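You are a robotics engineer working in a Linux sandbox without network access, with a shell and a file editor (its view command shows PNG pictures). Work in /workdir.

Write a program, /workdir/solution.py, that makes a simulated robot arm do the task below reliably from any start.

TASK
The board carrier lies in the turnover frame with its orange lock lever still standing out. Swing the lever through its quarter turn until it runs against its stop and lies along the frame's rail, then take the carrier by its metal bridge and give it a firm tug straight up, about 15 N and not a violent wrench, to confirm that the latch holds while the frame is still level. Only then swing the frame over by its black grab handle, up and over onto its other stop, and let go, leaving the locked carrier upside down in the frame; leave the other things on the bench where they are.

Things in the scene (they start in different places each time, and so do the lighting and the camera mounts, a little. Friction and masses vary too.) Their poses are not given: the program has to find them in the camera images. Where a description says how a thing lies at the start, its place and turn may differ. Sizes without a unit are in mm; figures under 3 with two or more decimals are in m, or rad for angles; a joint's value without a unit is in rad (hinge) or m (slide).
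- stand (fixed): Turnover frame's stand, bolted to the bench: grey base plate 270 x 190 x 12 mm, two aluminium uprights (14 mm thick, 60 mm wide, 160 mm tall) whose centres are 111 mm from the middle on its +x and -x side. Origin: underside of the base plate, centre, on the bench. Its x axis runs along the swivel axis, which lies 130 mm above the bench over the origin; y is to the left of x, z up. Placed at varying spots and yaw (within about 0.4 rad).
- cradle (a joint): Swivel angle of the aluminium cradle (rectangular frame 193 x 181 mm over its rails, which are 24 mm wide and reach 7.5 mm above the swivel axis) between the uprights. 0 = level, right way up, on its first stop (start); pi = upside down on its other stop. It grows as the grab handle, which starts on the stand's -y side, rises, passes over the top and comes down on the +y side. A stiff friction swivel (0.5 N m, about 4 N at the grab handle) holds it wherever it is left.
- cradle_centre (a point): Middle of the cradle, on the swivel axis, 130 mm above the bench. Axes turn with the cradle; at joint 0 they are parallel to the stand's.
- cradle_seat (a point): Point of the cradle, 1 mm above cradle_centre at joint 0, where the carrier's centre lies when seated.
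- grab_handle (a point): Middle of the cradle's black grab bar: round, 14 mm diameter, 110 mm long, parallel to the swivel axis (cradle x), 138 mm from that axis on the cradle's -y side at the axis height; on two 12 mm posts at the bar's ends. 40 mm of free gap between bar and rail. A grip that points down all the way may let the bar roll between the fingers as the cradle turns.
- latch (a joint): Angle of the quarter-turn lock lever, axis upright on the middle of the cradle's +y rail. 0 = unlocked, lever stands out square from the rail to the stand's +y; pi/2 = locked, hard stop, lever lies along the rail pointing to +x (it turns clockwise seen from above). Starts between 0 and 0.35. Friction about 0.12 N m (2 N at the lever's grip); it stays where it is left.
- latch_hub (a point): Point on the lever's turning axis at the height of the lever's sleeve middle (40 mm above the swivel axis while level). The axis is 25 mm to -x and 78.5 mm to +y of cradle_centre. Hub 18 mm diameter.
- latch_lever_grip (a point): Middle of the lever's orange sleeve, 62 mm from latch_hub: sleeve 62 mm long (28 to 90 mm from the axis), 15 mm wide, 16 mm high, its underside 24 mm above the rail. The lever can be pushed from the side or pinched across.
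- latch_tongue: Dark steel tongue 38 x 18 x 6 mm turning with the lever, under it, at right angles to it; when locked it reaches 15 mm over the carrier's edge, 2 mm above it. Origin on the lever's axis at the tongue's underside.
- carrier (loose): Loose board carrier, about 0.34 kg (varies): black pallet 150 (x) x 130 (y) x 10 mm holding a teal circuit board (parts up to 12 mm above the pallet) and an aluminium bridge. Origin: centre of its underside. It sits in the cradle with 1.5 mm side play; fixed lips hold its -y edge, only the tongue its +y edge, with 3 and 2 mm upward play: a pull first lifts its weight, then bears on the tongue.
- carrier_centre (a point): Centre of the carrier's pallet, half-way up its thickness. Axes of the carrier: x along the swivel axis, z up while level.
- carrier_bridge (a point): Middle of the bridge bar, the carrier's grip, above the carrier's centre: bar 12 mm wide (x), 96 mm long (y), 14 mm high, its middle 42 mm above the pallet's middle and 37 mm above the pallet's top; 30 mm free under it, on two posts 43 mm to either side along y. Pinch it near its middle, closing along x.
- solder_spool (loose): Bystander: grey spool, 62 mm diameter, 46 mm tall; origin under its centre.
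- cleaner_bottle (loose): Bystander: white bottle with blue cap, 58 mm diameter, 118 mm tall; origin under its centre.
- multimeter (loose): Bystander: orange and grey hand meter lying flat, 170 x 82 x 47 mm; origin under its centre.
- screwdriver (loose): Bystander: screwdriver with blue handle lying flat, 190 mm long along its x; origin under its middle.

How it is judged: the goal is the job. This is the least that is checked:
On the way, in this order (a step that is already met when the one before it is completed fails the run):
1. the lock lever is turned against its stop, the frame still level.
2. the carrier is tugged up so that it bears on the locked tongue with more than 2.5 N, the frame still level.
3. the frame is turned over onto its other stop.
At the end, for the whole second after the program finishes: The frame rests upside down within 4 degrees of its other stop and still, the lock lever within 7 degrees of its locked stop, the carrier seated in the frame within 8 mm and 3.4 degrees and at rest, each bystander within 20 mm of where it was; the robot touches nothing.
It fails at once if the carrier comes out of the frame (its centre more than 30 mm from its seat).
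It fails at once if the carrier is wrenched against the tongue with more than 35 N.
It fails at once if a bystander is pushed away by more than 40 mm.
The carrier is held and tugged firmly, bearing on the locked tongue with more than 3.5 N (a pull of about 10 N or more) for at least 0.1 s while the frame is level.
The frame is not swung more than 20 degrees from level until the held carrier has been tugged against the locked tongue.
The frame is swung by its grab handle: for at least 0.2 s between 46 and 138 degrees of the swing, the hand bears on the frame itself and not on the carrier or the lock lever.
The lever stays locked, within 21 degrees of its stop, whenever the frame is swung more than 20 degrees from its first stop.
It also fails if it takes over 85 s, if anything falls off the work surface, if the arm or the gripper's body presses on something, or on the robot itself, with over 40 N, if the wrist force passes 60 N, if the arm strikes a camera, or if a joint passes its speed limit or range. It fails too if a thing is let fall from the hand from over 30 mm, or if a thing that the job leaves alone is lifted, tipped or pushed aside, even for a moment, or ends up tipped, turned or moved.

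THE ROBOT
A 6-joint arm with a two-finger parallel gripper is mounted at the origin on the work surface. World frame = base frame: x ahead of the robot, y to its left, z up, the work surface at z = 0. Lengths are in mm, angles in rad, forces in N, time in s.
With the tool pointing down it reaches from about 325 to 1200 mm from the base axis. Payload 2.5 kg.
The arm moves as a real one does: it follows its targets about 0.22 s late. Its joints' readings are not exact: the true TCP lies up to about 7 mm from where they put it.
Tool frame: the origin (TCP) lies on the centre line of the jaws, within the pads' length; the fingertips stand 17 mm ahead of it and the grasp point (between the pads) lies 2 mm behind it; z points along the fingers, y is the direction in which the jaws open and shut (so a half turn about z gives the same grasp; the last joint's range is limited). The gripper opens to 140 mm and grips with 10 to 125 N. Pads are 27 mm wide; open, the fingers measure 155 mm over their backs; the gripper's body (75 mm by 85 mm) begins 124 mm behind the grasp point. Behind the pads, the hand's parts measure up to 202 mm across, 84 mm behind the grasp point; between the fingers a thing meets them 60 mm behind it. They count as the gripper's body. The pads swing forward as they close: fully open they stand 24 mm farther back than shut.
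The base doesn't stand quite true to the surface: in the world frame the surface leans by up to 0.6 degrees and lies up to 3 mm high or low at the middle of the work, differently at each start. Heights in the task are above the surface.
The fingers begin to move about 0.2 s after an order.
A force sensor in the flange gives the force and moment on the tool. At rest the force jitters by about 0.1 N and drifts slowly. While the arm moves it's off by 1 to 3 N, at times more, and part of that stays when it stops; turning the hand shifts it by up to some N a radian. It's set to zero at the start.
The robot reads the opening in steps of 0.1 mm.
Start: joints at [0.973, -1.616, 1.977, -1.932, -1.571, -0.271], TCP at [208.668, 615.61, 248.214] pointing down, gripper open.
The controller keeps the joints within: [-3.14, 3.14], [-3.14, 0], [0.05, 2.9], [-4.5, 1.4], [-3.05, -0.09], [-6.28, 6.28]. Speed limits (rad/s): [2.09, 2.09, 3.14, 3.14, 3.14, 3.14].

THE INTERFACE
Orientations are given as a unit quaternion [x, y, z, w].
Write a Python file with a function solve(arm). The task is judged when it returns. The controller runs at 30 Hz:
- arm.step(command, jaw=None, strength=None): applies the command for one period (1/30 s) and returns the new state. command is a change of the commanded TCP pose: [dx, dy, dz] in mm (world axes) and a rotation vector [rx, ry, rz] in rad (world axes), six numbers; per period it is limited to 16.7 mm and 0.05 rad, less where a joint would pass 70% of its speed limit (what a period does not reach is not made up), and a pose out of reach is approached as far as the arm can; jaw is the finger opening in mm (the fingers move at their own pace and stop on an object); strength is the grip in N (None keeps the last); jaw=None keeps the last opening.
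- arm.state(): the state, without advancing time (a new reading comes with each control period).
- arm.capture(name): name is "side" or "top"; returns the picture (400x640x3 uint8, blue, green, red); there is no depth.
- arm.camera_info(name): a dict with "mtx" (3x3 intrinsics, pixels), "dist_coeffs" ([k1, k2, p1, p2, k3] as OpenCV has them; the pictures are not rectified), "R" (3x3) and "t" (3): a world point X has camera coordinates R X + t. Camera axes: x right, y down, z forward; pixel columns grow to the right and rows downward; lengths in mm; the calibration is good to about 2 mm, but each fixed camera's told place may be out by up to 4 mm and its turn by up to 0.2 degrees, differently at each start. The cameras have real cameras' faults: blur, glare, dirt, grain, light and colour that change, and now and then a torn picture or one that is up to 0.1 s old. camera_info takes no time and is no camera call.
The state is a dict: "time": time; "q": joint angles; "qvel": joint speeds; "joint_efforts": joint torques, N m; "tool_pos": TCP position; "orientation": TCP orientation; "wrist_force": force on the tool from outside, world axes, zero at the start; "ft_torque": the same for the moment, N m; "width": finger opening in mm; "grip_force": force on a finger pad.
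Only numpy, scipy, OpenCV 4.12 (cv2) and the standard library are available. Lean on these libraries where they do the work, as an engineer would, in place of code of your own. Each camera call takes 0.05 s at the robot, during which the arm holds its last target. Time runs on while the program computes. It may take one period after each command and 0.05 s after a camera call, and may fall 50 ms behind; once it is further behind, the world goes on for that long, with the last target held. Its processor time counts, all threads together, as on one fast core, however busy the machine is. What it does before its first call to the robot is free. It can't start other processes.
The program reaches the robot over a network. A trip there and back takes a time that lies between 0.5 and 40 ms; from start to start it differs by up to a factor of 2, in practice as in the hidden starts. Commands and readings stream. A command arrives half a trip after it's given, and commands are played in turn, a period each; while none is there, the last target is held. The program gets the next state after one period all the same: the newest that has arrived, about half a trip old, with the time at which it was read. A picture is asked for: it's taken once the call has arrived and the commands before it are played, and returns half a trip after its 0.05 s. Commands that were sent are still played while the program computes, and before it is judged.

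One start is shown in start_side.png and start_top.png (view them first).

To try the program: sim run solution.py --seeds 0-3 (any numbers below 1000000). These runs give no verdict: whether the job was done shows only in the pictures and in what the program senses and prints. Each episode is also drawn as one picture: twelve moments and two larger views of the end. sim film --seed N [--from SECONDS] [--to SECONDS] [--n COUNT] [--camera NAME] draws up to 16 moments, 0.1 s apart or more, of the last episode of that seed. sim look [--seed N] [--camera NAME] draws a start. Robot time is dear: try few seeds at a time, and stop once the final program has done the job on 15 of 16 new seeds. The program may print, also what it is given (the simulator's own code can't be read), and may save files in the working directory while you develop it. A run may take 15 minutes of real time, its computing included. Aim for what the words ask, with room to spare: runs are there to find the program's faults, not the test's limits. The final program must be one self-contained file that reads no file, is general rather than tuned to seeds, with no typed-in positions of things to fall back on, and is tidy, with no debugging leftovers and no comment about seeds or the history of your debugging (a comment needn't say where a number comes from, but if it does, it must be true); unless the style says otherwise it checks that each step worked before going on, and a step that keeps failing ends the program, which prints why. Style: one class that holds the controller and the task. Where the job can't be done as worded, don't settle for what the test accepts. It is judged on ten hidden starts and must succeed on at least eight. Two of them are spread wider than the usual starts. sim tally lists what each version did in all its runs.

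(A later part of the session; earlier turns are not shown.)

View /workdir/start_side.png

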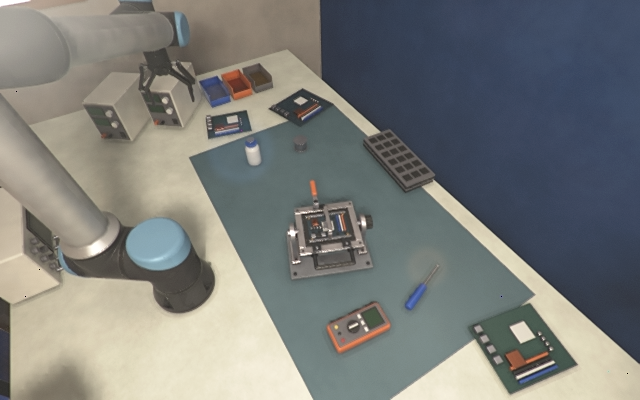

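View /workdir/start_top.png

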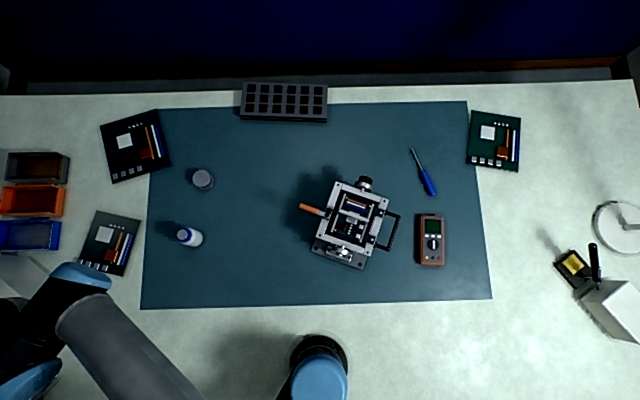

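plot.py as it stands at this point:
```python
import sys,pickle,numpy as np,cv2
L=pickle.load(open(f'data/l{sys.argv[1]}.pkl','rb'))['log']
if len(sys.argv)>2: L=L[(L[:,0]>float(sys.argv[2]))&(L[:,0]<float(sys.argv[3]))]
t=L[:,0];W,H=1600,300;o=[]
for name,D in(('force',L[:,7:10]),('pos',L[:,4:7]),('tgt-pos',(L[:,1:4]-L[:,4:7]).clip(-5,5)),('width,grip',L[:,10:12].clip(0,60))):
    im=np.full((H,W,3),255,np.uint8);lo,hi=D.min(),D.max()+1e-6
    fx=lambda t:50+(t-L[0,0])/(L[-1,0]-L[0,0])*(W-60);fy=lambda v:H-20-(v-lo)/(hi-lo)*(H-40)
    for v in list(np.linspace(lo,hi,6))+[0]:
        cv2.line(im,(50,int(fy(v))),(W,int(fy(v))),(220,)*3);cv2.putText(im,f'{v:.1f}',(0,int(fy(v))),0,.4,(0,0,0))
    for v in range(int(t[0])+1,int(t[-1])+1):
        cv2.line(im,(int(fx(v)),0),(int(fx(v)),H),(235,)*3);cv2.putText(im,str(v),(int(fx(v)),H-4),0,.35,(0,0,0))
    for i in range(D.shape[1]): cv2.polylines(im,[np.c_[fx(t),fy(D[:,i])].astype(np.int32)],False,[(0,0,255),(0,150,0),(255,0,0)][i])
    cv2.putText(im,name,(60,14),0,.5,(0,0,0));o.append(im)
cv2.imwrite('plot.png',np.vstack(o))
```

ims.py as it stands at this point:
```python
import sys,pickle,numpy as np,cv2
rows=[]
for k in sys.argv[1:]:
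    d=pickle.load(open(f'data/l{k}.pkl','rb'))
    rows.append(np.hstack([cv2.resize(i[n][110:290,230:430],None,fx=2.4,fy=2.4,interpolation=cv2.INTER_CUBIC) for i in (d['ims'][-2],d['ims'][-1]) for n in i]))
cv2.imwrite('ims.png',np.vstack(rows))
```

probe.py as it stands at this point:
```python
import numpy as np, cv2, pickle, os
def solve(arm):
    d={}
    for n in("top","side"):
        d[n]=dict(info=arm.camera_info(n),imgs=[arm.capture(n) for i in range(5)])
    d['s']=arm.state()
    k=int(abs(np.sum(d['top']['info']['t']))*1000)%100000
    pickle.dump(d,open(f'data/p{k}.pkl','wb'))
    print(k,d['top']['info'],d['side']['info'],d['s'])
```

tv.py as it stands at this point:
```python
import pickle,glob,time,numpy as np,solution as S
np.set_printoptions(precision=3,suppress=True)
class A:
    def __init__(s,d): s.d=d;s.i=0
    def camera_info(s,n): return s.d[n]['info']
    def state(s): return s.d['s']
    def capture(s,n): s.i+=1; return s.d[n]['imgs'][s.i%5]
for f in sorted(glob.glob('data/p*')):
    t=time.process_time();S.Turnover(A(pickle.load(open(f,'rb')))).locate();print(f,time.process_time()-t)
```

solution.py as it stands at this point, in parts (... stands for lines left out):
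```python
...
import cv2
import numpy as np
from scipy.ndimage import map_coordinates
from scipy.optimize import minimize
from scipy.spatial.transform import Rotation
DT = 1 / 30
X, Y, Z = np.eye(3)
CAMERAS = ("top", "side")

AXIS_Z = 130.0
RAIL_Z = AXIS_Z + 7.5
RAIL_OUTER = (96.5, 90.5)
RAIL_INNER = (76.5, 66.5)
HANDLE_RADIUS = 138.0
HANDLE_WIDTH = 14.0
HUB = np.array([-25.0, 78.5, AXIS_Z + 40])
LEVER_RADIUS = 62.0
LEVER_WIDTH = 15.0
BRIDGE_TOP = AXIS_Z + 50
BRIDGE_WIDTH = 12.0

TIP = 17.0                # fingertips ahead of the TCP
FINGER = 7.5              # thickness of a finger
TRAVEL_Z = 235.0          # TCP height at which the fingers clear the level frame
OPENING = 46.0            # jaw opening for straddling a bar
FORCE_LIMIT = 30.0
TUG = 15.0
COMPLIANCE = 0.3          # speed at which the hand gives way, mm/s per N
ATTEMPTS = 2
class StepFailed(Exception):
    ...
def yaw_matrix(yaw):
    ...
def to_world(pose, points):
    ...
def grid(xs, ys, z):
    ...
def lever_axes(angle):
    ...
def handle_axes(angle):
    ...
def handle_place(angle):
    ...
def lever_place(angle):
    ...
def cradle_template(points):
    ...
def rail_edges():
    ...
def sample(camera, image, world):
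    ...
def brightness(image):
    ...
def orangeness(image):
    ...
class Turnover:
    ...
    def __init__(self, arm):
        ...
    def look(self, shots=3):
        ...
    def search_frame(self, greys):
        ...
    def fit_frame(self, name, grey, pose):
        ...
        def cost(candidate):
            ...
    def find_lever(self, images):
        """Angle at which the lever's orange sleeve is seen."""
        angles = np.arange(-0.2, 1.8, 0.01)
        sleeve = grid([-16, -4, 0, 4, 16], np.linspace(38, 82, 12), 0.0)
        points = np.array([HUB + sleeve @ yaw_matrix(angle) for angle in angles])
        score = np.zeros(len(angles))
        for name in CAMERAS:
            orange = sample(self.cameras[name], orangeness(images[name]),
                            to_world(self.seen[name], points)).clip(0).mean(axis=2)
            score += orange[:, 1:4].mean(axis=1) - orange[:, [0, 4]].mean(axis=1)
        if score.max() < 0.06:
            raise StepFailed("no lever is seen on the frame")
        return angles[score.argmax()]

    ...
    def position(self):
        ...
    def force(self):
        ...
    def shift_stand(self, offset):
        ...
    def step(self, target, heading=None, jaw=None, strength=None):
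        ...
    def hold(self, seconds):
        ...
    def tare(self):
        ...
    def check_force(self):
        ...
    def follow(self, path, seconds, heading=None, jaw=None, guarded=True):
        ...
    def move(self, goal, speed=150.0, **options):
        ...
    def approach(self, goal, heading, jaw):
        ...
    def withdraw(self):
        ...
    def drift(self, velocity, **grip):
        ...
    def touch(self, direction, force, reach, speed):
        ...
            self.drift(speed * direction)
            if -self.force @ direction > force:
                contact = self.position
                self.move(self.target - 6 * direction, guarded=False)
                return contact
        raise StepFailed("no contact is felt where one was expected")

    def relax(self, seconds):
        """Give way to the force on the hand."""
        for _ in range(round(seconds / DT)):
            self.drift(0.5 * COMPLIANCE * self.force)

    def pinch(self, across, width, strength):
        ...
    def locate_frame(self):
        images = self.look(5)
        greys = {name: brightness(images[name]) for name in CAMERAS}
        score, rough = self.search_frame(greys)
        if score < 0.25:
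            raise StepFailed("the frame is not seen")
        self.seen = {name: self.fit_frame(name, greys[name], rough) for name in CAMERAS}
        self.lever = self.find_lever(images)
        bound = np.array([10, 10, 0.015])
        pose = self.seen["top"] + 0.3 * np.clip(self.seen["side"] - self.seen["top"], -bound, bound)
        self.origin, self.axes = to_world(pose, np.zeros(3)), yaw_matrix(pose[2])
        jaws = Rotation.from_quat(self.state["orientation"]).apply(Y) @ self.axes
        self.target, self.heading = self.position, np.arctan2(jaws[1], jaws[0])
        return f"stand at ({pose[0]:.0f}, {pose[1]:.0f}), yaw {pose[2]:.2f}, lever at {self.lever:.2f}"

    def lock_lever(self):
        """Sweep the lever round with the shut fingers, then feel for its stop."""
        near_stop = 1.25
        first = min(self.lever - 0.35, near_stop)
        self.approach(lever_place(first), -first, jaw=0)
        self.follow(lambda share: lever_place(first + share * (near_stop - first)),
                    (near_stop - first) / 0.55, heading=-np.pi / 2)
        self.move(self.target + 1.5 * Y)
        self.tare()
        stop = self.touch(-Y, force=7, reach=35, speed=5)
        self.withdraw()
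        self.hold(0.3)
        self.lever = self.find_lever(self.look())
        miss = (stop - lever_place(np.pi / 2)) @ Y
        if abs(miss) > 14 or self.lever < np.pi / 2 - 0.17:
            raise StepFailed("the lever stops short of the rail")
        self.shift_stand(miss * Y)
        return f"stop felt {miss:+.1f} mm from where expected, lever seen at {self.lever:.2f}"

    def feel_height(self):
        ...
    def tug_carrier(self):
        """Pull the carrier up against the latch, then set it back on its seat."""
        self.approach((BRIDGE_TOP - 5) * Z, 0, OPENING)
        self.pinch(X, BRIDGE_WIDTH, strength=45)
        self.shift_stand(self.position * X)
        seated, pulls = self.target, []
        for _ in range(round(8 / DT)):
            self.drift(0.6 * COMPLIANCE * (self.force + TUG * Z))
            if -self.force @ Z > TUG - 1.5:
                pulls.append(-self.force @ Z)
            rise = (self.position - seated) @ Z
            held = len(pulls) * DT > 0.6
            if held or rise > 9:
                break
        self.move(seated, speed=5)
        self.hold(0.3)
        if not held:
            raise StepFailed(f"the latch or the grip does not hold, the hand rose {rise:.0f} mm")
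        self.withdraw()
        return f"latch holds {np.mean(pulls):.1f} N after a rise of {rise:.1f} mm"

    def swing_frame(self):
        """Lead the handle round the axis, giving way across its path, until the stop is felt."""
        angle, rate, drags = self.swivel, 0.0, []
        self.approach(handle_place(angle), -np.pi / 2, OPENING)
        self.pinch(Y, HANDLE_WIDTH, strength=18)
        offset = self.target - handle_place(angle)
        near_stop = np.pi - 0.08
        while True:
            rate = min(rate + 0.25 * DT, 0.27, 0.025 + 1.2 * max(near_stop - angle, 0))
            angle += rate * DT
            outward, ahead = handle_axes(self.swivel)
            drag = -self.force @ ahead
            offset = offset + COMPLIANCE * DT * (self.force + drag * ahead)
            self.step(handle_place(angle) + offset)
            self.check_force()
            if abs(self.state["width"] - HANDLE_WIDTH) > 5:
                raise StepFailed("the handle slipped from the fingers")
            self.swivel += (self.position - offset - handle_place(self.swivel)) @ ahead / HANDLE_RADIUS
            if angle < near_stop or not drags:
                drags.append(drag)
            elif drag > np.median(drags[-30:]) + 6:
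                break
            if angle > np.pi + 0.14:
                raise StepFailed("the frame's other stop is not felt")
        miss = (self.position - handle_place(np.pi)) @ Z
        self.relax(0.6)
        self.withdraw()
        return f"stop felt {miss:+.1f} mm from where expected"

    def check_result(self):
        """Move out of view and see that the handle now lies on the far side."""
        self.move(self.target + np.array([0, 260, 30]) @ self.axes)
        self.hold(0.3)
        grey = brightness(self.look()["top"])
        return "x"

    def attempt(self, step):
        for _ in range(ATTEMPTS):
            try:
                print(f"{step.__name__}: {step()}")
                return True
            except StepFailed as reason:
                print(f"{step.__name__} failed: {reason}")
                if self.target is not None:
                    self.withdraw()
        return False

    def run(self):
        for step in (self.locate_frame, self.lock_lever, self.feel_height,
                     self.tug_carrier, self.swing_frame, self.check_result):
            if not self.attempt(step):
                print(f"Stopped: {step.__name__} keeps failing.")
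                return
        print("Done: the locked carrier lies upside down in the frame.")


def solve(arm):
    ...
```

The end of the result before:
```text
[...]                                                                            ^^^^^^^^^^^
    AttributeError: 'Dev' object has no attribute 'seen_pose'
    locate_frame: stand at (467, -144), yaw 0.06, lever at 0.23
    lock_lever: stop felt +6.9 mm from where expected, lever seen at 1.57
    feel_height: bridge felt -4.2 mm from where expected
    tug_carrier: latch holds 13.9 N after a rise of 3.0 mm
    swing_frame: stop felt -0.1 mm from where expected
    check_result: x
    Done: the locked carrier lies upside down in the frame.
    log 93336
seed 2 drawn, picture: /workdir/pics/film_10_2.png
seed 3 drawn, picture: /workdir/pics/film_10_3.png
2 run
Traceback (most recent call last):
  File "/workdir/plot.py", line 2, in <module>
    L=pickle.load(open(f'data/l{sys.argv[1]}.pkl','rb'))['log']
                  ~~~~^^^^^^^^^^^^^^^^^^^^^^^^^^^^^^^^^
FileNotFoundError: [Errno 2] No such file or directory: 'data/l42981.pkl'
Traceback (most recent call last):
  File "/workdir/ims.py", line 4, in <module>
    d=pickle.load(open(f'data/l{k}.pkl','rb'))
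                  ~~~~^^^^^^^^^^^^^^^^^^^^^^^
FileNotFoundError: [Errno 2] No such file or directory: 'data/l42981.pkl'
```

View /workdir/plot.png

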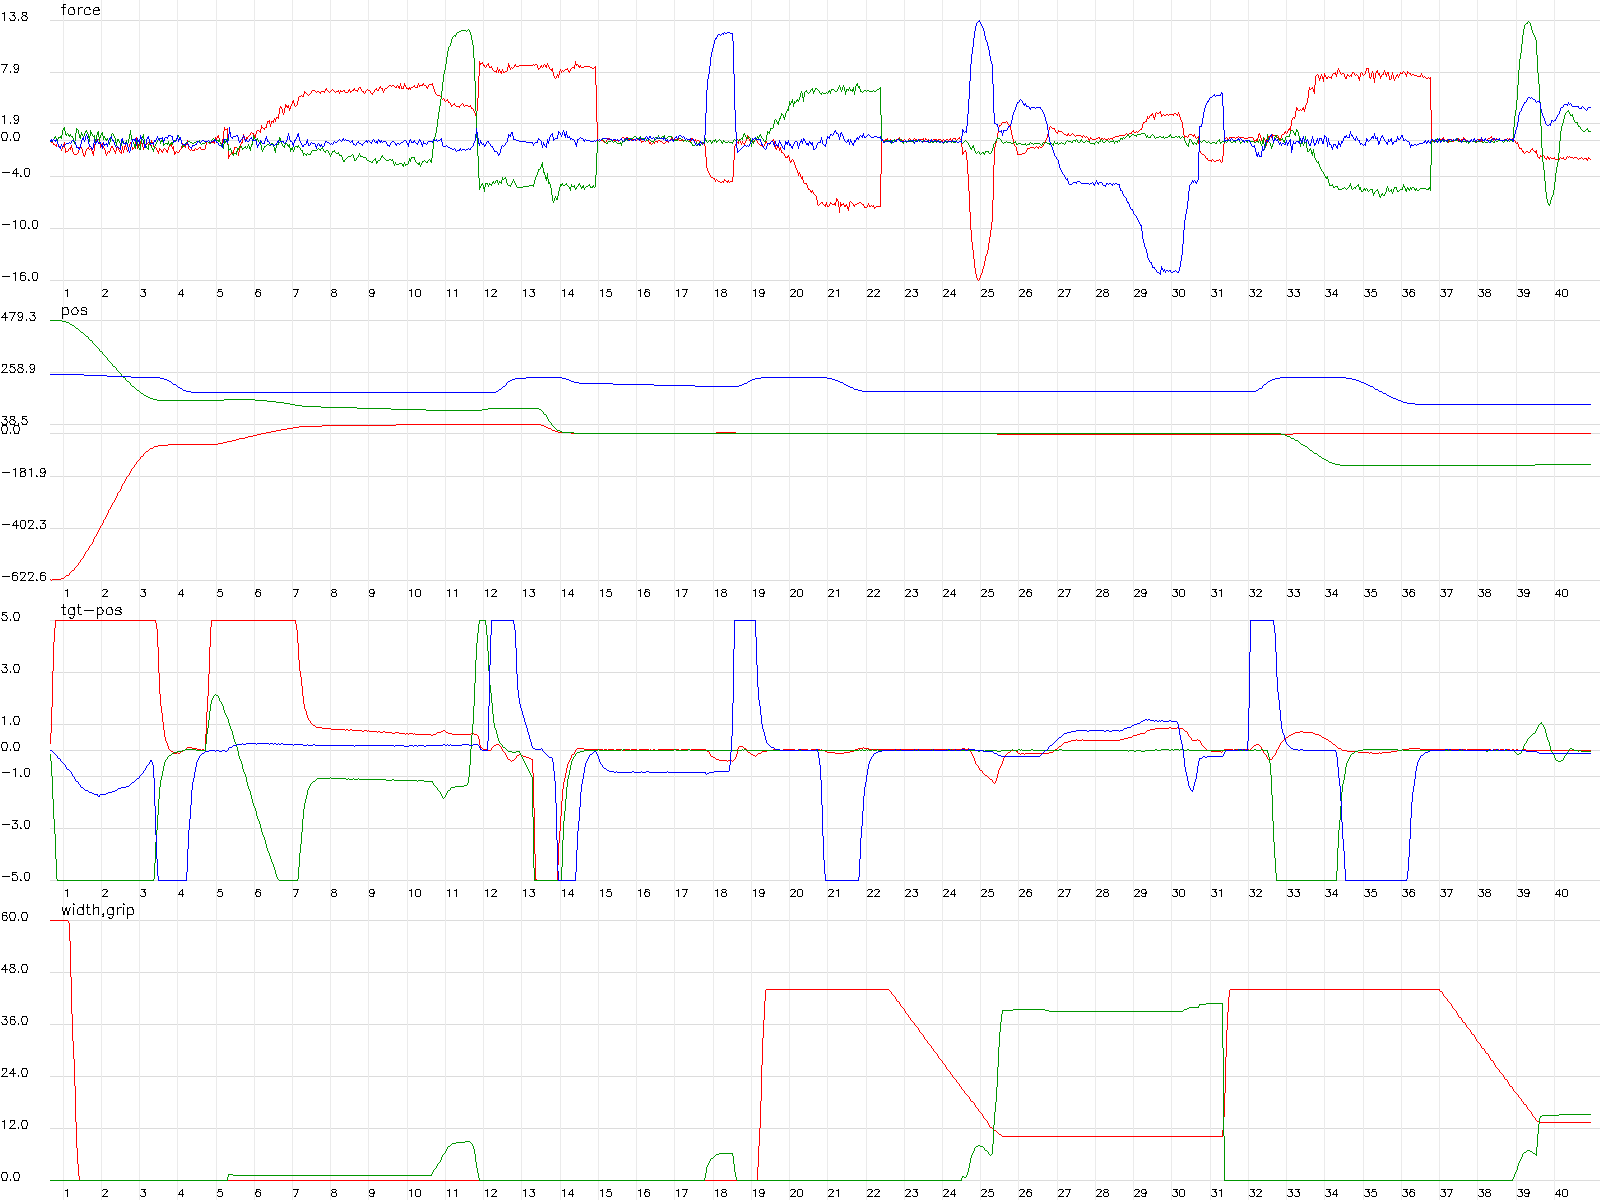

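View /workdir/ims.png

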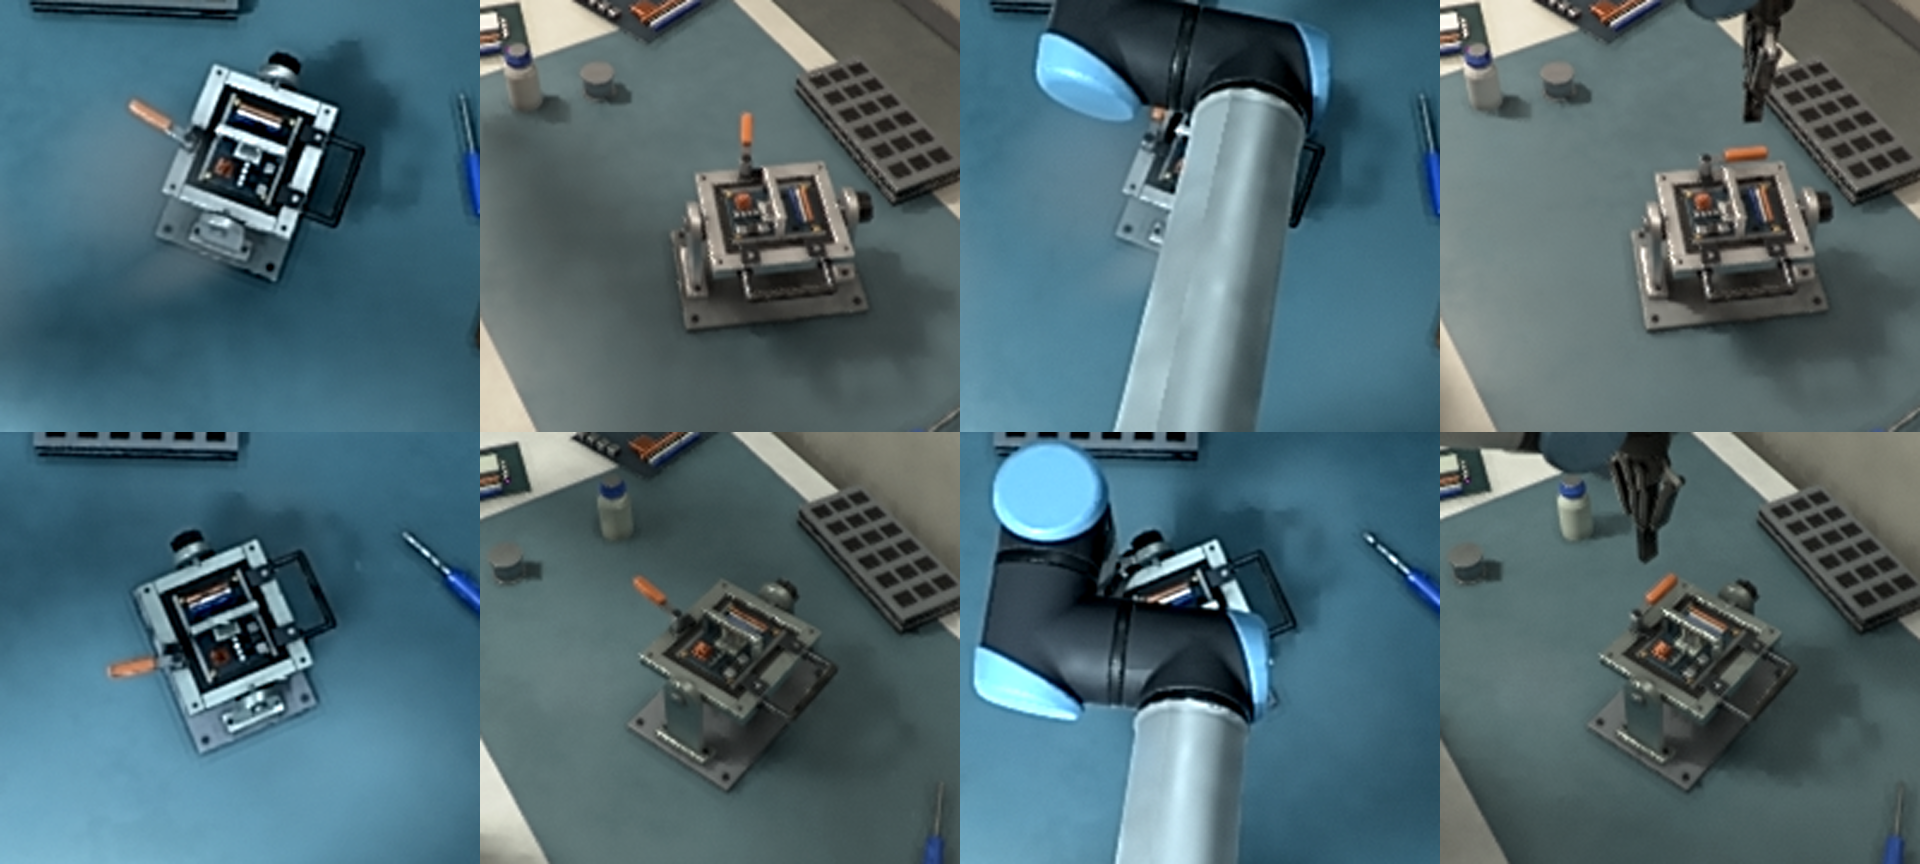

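```bash
cd /workdir; sed -i 's/d.seen_pose/d.seen/' wrap.txt; cat solution.py wrap.txt > dev.py; sim run dev.py --seeds 3; python3 plot.py 93336; python3 ims.py 93336
```

View /workdir/plot.png

View /workdir/ims.png

```text
seed 3: ran (67.02 s, 0.1 s of it while the program computed)
  peaks (forces smoothed over 0.04 s; joint_speed as a share of its limit): {'wrist_N': 26.32, 'joint_speed': 0.41}
  printed:
    locate_frame: stand at (467, -144), yaw 0.06, lever at 0.23
    lock_lever: stop felt +6.9 mm from where expected, lever seen at 1.57
    feel_height: bridge felt -4.2 mm from where expected
    tug_carrier: latch holds 13.9 N after a rise of 3.0 mm
    swing_frame: stop felt -0.1 mm from where expected
    check_result: x
    Done: the locked carrier lies upside down in the frame.
    log 93336
seed 3 drawn, picture: /workdir/pics/film_11_3.png
1 run
```

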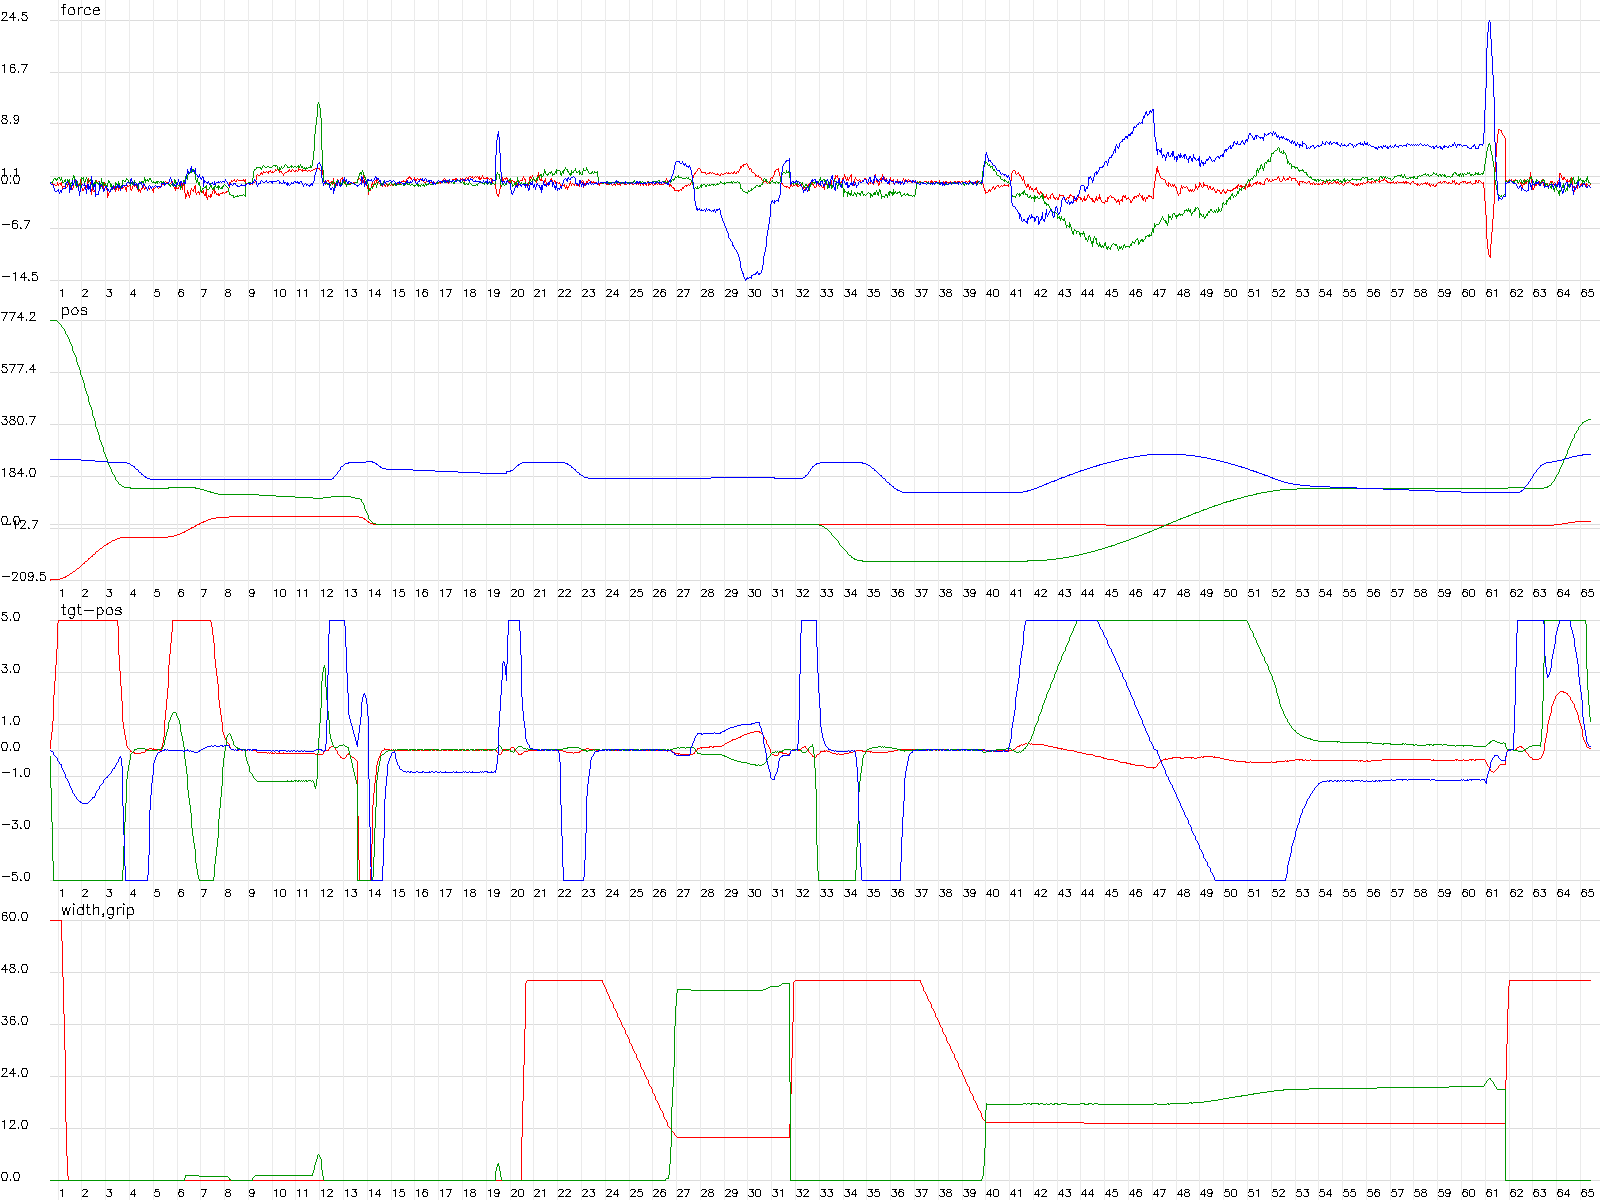

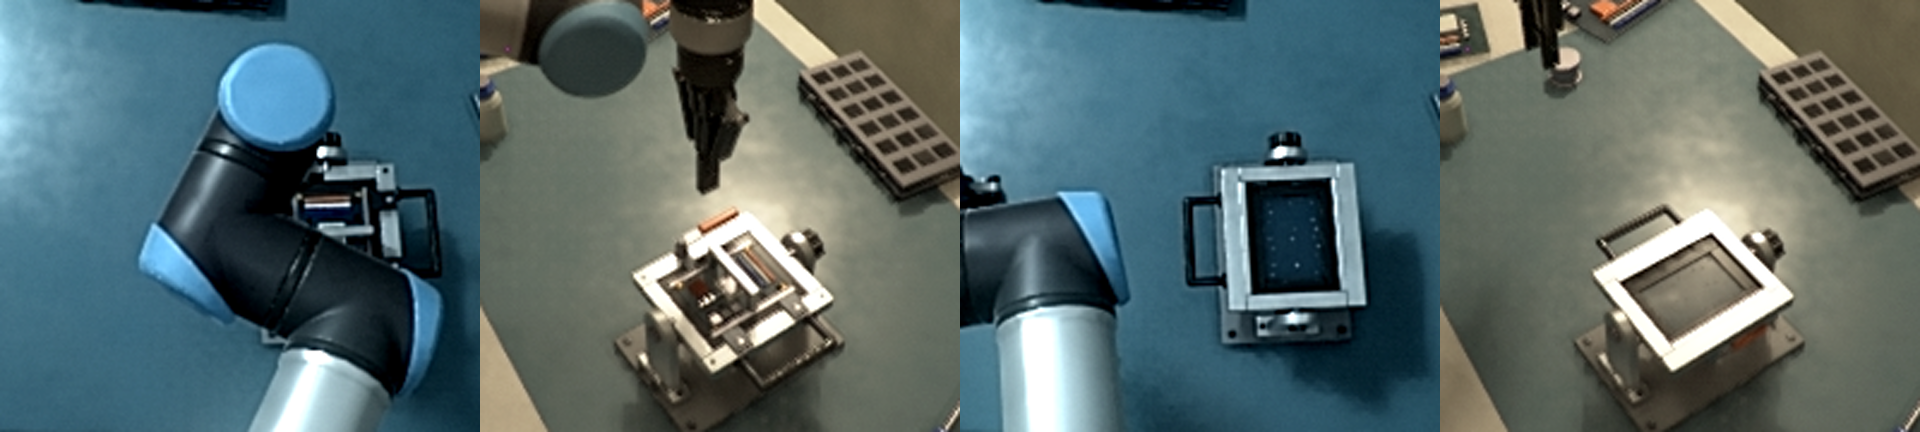

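```bash
cd /workdir; python3 - <<'E'
s=open('solution.py').read()
def rep(a,b):
    global s
    assert s.count(a)==1,a
    s=s.replace(a,b)
a=s.index('    def swing_frame');b=s.index('    def attempt')
s=s[:a]+'''    def swing_frame(self):
        """Lead the handle round the axis, giving way across its path, until the stop is felt."""
        angle, speed, drags = self.swivel, 0.0, []
        self.approach(handle_place(angle), -np.pi / 2, OPENING)
        self.pinch(Y, HANDLE_WIDTH, strength=18)
        offset = self.target - handle_place(angle)
        landing = 6.0
        while True:
            to_go = HANDLE_RADIUS * (np.pi - angle) + offset @ Z
            speed = min(speed + 35 * DT, 36, 2.2 + 1.5 * max(to_go - landing, 0))
            angle += speed * DT / HANDLE_RADIUS
            _, ahead = handle_axes(self.swivel)
            drag = -self.force @ ahead
            offset = offset + COMPLIANCE * DT * (self.force + drag * ahead)
            self.step(handle_place(angle) + offset)
            self.check_force()
            if abs(self.state["width"] - HANDLE_WIDTH) > 5:
                raise StepFailed("the handle slipped from the fingers")
            advance = (self.position - offset - handle_place(self.swivel)) @ ahead
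            self.swivel += advance / HANDLE_RADIUS
            drags.append(drag)
            if to_go < 2 * landing and drag > max(np.median(drags[-60:]), SWIVEL_DRAG) + 5:
                break
            if to_go < -3 * landing:
                raise StepFailed("the frame's other stop is not felt")
        miss = (self.position - handle_place(np.pi)) @ Z
        self.step(np.append(self.target[:2], self.position[2]))
        self.relax(0.5)
        self.withdraw()
        return f"stop felt {miss:+.1f} mm from where expected"

    def check_result(self):
        """Move out of view and see the handle on the far side, the carrier between the rails."""
        self.move(self.target + 30 * Z)
        self.move(handle_place(np.pi) + np.array([0, 320, 145]) @ self.axes, speed=220)
        self.hold(0.3)
        grey = brightness(self.look()["top"])

        def shade(*ys):
            points = to_world(self.seen["top"], grid(np.linspace(-40, 40, 17), ys, AXIS_Z))
            return np.median(sample(self.cameras["top"], grey, points))

        handle = shade(HANDLE_RADIUS) / shade(HANDLE_RADIUS - 18, HANDLE_RADIUS + 18)
        carrier = shade(-30, 0, 30) / shade(-75, 75)
        if handle > 0.85:
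            raise StepFailed("the handle is not seen on the far side")
        if carrier > 0.75:
            raise StepFailed("the carrier is not seen in the frame")
        return f"handle and carrier seen, shades {handle:.2f} and {carrier:.2f} of their surroundings"

'''+s[b:]
rep("        self.move(self.target + 30 * Z)\n","")
rep('HANDLE_WIDTH = 14.0\n','HANDLE_WIDTH = 14.0\nSWIVEL_DRAG = 4.0         # the swivel\'s friction at the handle\n')
rep('''        if score.max() < 0.06:
            raise StepFailed("no lever is seen on the frame")
        return angles[score.argmax()]
''','''        return angles[score.argmax()] if score.max() > 0.08 else None
''')
rep('sleeve is seen."""','sleeve is seen, or None."""')
rep('''        bound = np''','''        if self.lever is None:
            raise StepFailed("no lever is seen on the frame")
        bound = np''')
rep('''        self.lever = self.find_lever(self.look())
        miss = (stop - lever_place(np.pi / 2)) @ Y
''','''        miss = (stop - lever_place(np.pi / 2)) @ Y
        seen = self.find_lever(self.look())
        self.lever = np.pi / 2 - miss / LEVER_RADIUS if seen is None else seen
''')
rep('''        return f"stop felt {miss:+.1f} mm from where expected, lever seen at {self.lever:.2f}"''','''        sight = "hidden" if seen is None else f"seen at {seen:.2f}"
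        return f"stop felt {miss:+.1f} mm from where expected, lever {sight}"''')
rep("if -self.force @ Z > TUG - 1.5:","if -self.force @ Z > TUG - 1.5:")
rep("(self.force + TUG * Z)","(self.force + (TUG + 1) * Z)")
rep('''    def relax(self, seconds):''','''    def relax(self, seconds):''')
open('solution.py','w').write(s)
E
sed -i 's/    print(k.*/    print(k)/' probe.py; sim run probe.py --seeds 10-29 >/dev/null
cat > tv.py <<'E'
import pickle,glob,time,numpy as np,solution as S,cv2
np.set_printoptions(precision=3,suppress=True)
class A:
    def __init__(s,d): s.d=d;s.i=0
    def camera_info(s,n): return s.d[n]['info']
    def state(s): return s.d['s']
    def capture(s,n): s.i+=1; return s.d[n]['imgs'][s.i%5]
o=[]
for f in sorted(glob.glob('data/p*')):
    T=S.Turnover(A(pickle.load(open(f,'rb'))));m=T.locate_frame()
    im=T.look(5);g={n:S.brightness(im[n]) for n in im};sc=T.search_frame(g)[0]
    for n in g:
        c=T.cameras[n];p=c['mtx']@(c['R']@(T.origin+[0,0,130])+c['t']);p=(p[:2]/p[2]).astype(int)
        mk=np.zeros(g[n].shape,np.uint8);cv2.circle(mk,tuple(p),65,1,-1);g[n]=np.sqrt(cv2.inpaint((g[n]**2).astype(np.uint8),mk,3,cv2.INPAINT_TELEA).astype(np.float32))
    print(f,m,'%.2f %.2f'%(sc,T.search_frame(g)[0]),T.seen['side']-T.seen['top'])
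    P=S.to_world(T.seen['top'],S.grid(np.arange(-120,120,1.2),np.arange(-160,180,1.2),137.5))
    r=np.dstack([S.sample(T.cameras['top'],im['top'][...,i],P) for i in range(3)]).astype(np.uint8)
    for hx,hy in(S.RAIL_OUTER,S.RAIL_INNER): cv2.rectangle(r,(round((160-hy)/1.2),round((120-hx)/1.2)),(round((160+hy)/1.2),round((120+hx)/1.2)),(0,0,255))
    o.append(r)
o+=[o[0]*0]*(-len(o)%6)
cv2.imwrite('r.png',np.vstack([np.hstack(o[i:i+6]) for i in range(0,len(o),6)]))
E
python3 tv.py; cat solution.py wrap.txt > dev.py; sim run dev.py --seeds 4-5;python3 plot.py 70532
```

View /workdir/r.png

View /workdir/plot.png

```text
data/p1373.pkl stand at (444, -49), yaw -0.14, lever at 0.08 0.45 0.16 [-7.914  0.343 -0.002]
data/p16075.pkl stand at (590, 111), yaw -0.19, lever at 0.32 0.48 0.15 [-7.23  -1.629 -0.002]
data/p1704.pkl stand at (526, -68), yaw 0.17, lever at 0.21 0.55 0.16 [ 3.977 -2.002 -0.002]
data/p1892.pkl stand at (619, 10), yaw 0.00, lever at 0.25 0.43 0.22 [  0.793 -11.417   0.005]
data/p20766.pkl stand at (583, 112), yaw -0.26, lever at 0.30 0.49 0.15 [-6.498  1.347  0.013]
data/p23676.pkl stand at (544, -16), yaw 0.36, lever at 0.21 0.44 0.15 [  1.319 -12.433  -0.005]
data/p27617.pkl stand at (618, -72), yaw -0.17, lever at 0.04 0.48 0.22 [-0.496 -0.801  0.005]
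data/p42981.pkl stand at (605, 3), yaw -0.33, lever at 0.10 0.47 0.18 [-2.31   3.267  0.009]
data/p45477.pkl stand at (466, 19), yaw -0.19, lever at -0.01 0.46 0.18 [-1.332 -3.262 -0.003]
data/p50542.pkl stand at (548, -70), yaw 0.12, lever at 0.00 0.45 0.16 [-1.685 -0.576  0.002]
data/p65483.pkl stand at (633, 81), yaw 0.29, lever at 0.17 0.42 0.17 [-0.455 -6.973  0.012]
data/p66454.pkl stand at (602, 27), yaw -0.12, lever at 0.02 0.48 0.18 [1.988 2.214 0.002]
data/p70532.pkl stand at (616, 106), yaw -0.34, lever at 0.30 0.55 0.16 [-0.95   2.138  0.008]
data/p7472.pkl stand at (543, -24), yaw -0.35, lever at 0.10 0.55 0.19 [-0.842 -4.24   0.002]
data/p76556.pkl stand at (640, -56), yaw -0.33, lever at 0.33 0.40 0.18 [-8.791 -8.32  -0.003]
data/p77413.pkl stand at (546, 38), yaw 0.02, lever at 0.24 0.53 0.16 [-0.533 -2.193  0.005]
data/p80465.pkl stand at (601, -64), yaw -0.39, lever at 0.21 0.49 0.16 [-7.051 -1.481 -0.   ]
data/p80546.pkl stand at (526, 42), yaw -0.28, lever at 0.16 0.48 0.18 [-1.646  7.394 -0.003]
data/p82768.pkl stand at (491, -54), yaw -0.37, lever at 0.30 0.41 0.13 [ 3.865 -1.407  0.002]
data/p85341.pkl stand at (535, -22), yaw -0.37, lever at 0.16 0.56 0.15 [ 0.223 -2.625 -0.005]
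data/p85448.pkl stand at (496, 15), yaw -0.37, lever at 0.15 0.46 0.15 [-3.511 -5.911 -0.003]
data/p90111.pkl stand at (569, -195), yaw -0.10, lever at 0.02 0.50 0.17 [ 4.621  0.554 -0.013]
data/p90367.pkl stand at (645, 19), yaw -0.31, lever at 0.22 0.43 0.20 [-7.717  1.334  0.005]
data/p91420.pkl stand at (503, 129), yaw -0.33, lever at 0.17 0.47 0.18 [0.737 6.129 0.008]
data/p93336.pkl stand at (467, -144), yaw 0.06, lever at 0.23 0.45 0.17 [-1.932 -2.101  0.001]
data/p97780.pkl stand at (535, 65), yaw -0.11, lever at 0.27 0.52 0.17 [ 2.996 -3.882  0.001]
seed 4: ran (62.11 s, 0.07 s of it while the program computed)
  peaks (forces smoothed over 0.04 s; joint_speed as a share of its limit): {'wrist_N': 15.02, 'joint_speed': 0.41}
  printed:
    locate_frame: stand at (616, 106), yaw -0.34, lever at 0.30
    lock_lever: stop felt +6.6 mm from where expected, lever seen at 1.59
    feel_height: bridge felt +1.2 mm from where expected
    tug_carrier: latch holds 14.7 N after a rise of 3.0 mm
    swing_frame: stop felt -1.2 mm from where expected
    check_result: handle and carrier seen, shades 0.38 and 0.41 of their surroundings
    Done: the locked carrier lies upside down in the frame.
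    log 70532
seed 5: ran (62.86 s, 0.07 s of it while the program computed)
  peaks (forces smoothed over 0.04 s; joint_speed as a share of its limit): {'wrist_N': 15.2, 'joint_speed': 0.41}
  printed:
    locate_frame: stand at (618, -72), yaw -0.17, lever at 0.04
    lock_lever: stop felt +5.6 mm from where expected, lever seen at 1.56
    feel_height: bridge felt -2.4 mm from where expected
    tug_carrier: latch holds 14.3 N after a rise of 3.0 mm
    swing_frame: stop felt +1.5 mm from where expected
    check_result: handle and carrier seen, shades 0.33 and 0.50 of their surroundings
    Done: the locked carrier lies upside down in the frame.
    log 27617
seed 4 drawn, picture: /workdir/pics/film_33_4.png
seed 5 drawn, picture: /workdir/pics/film_33_5.png
2 run
```

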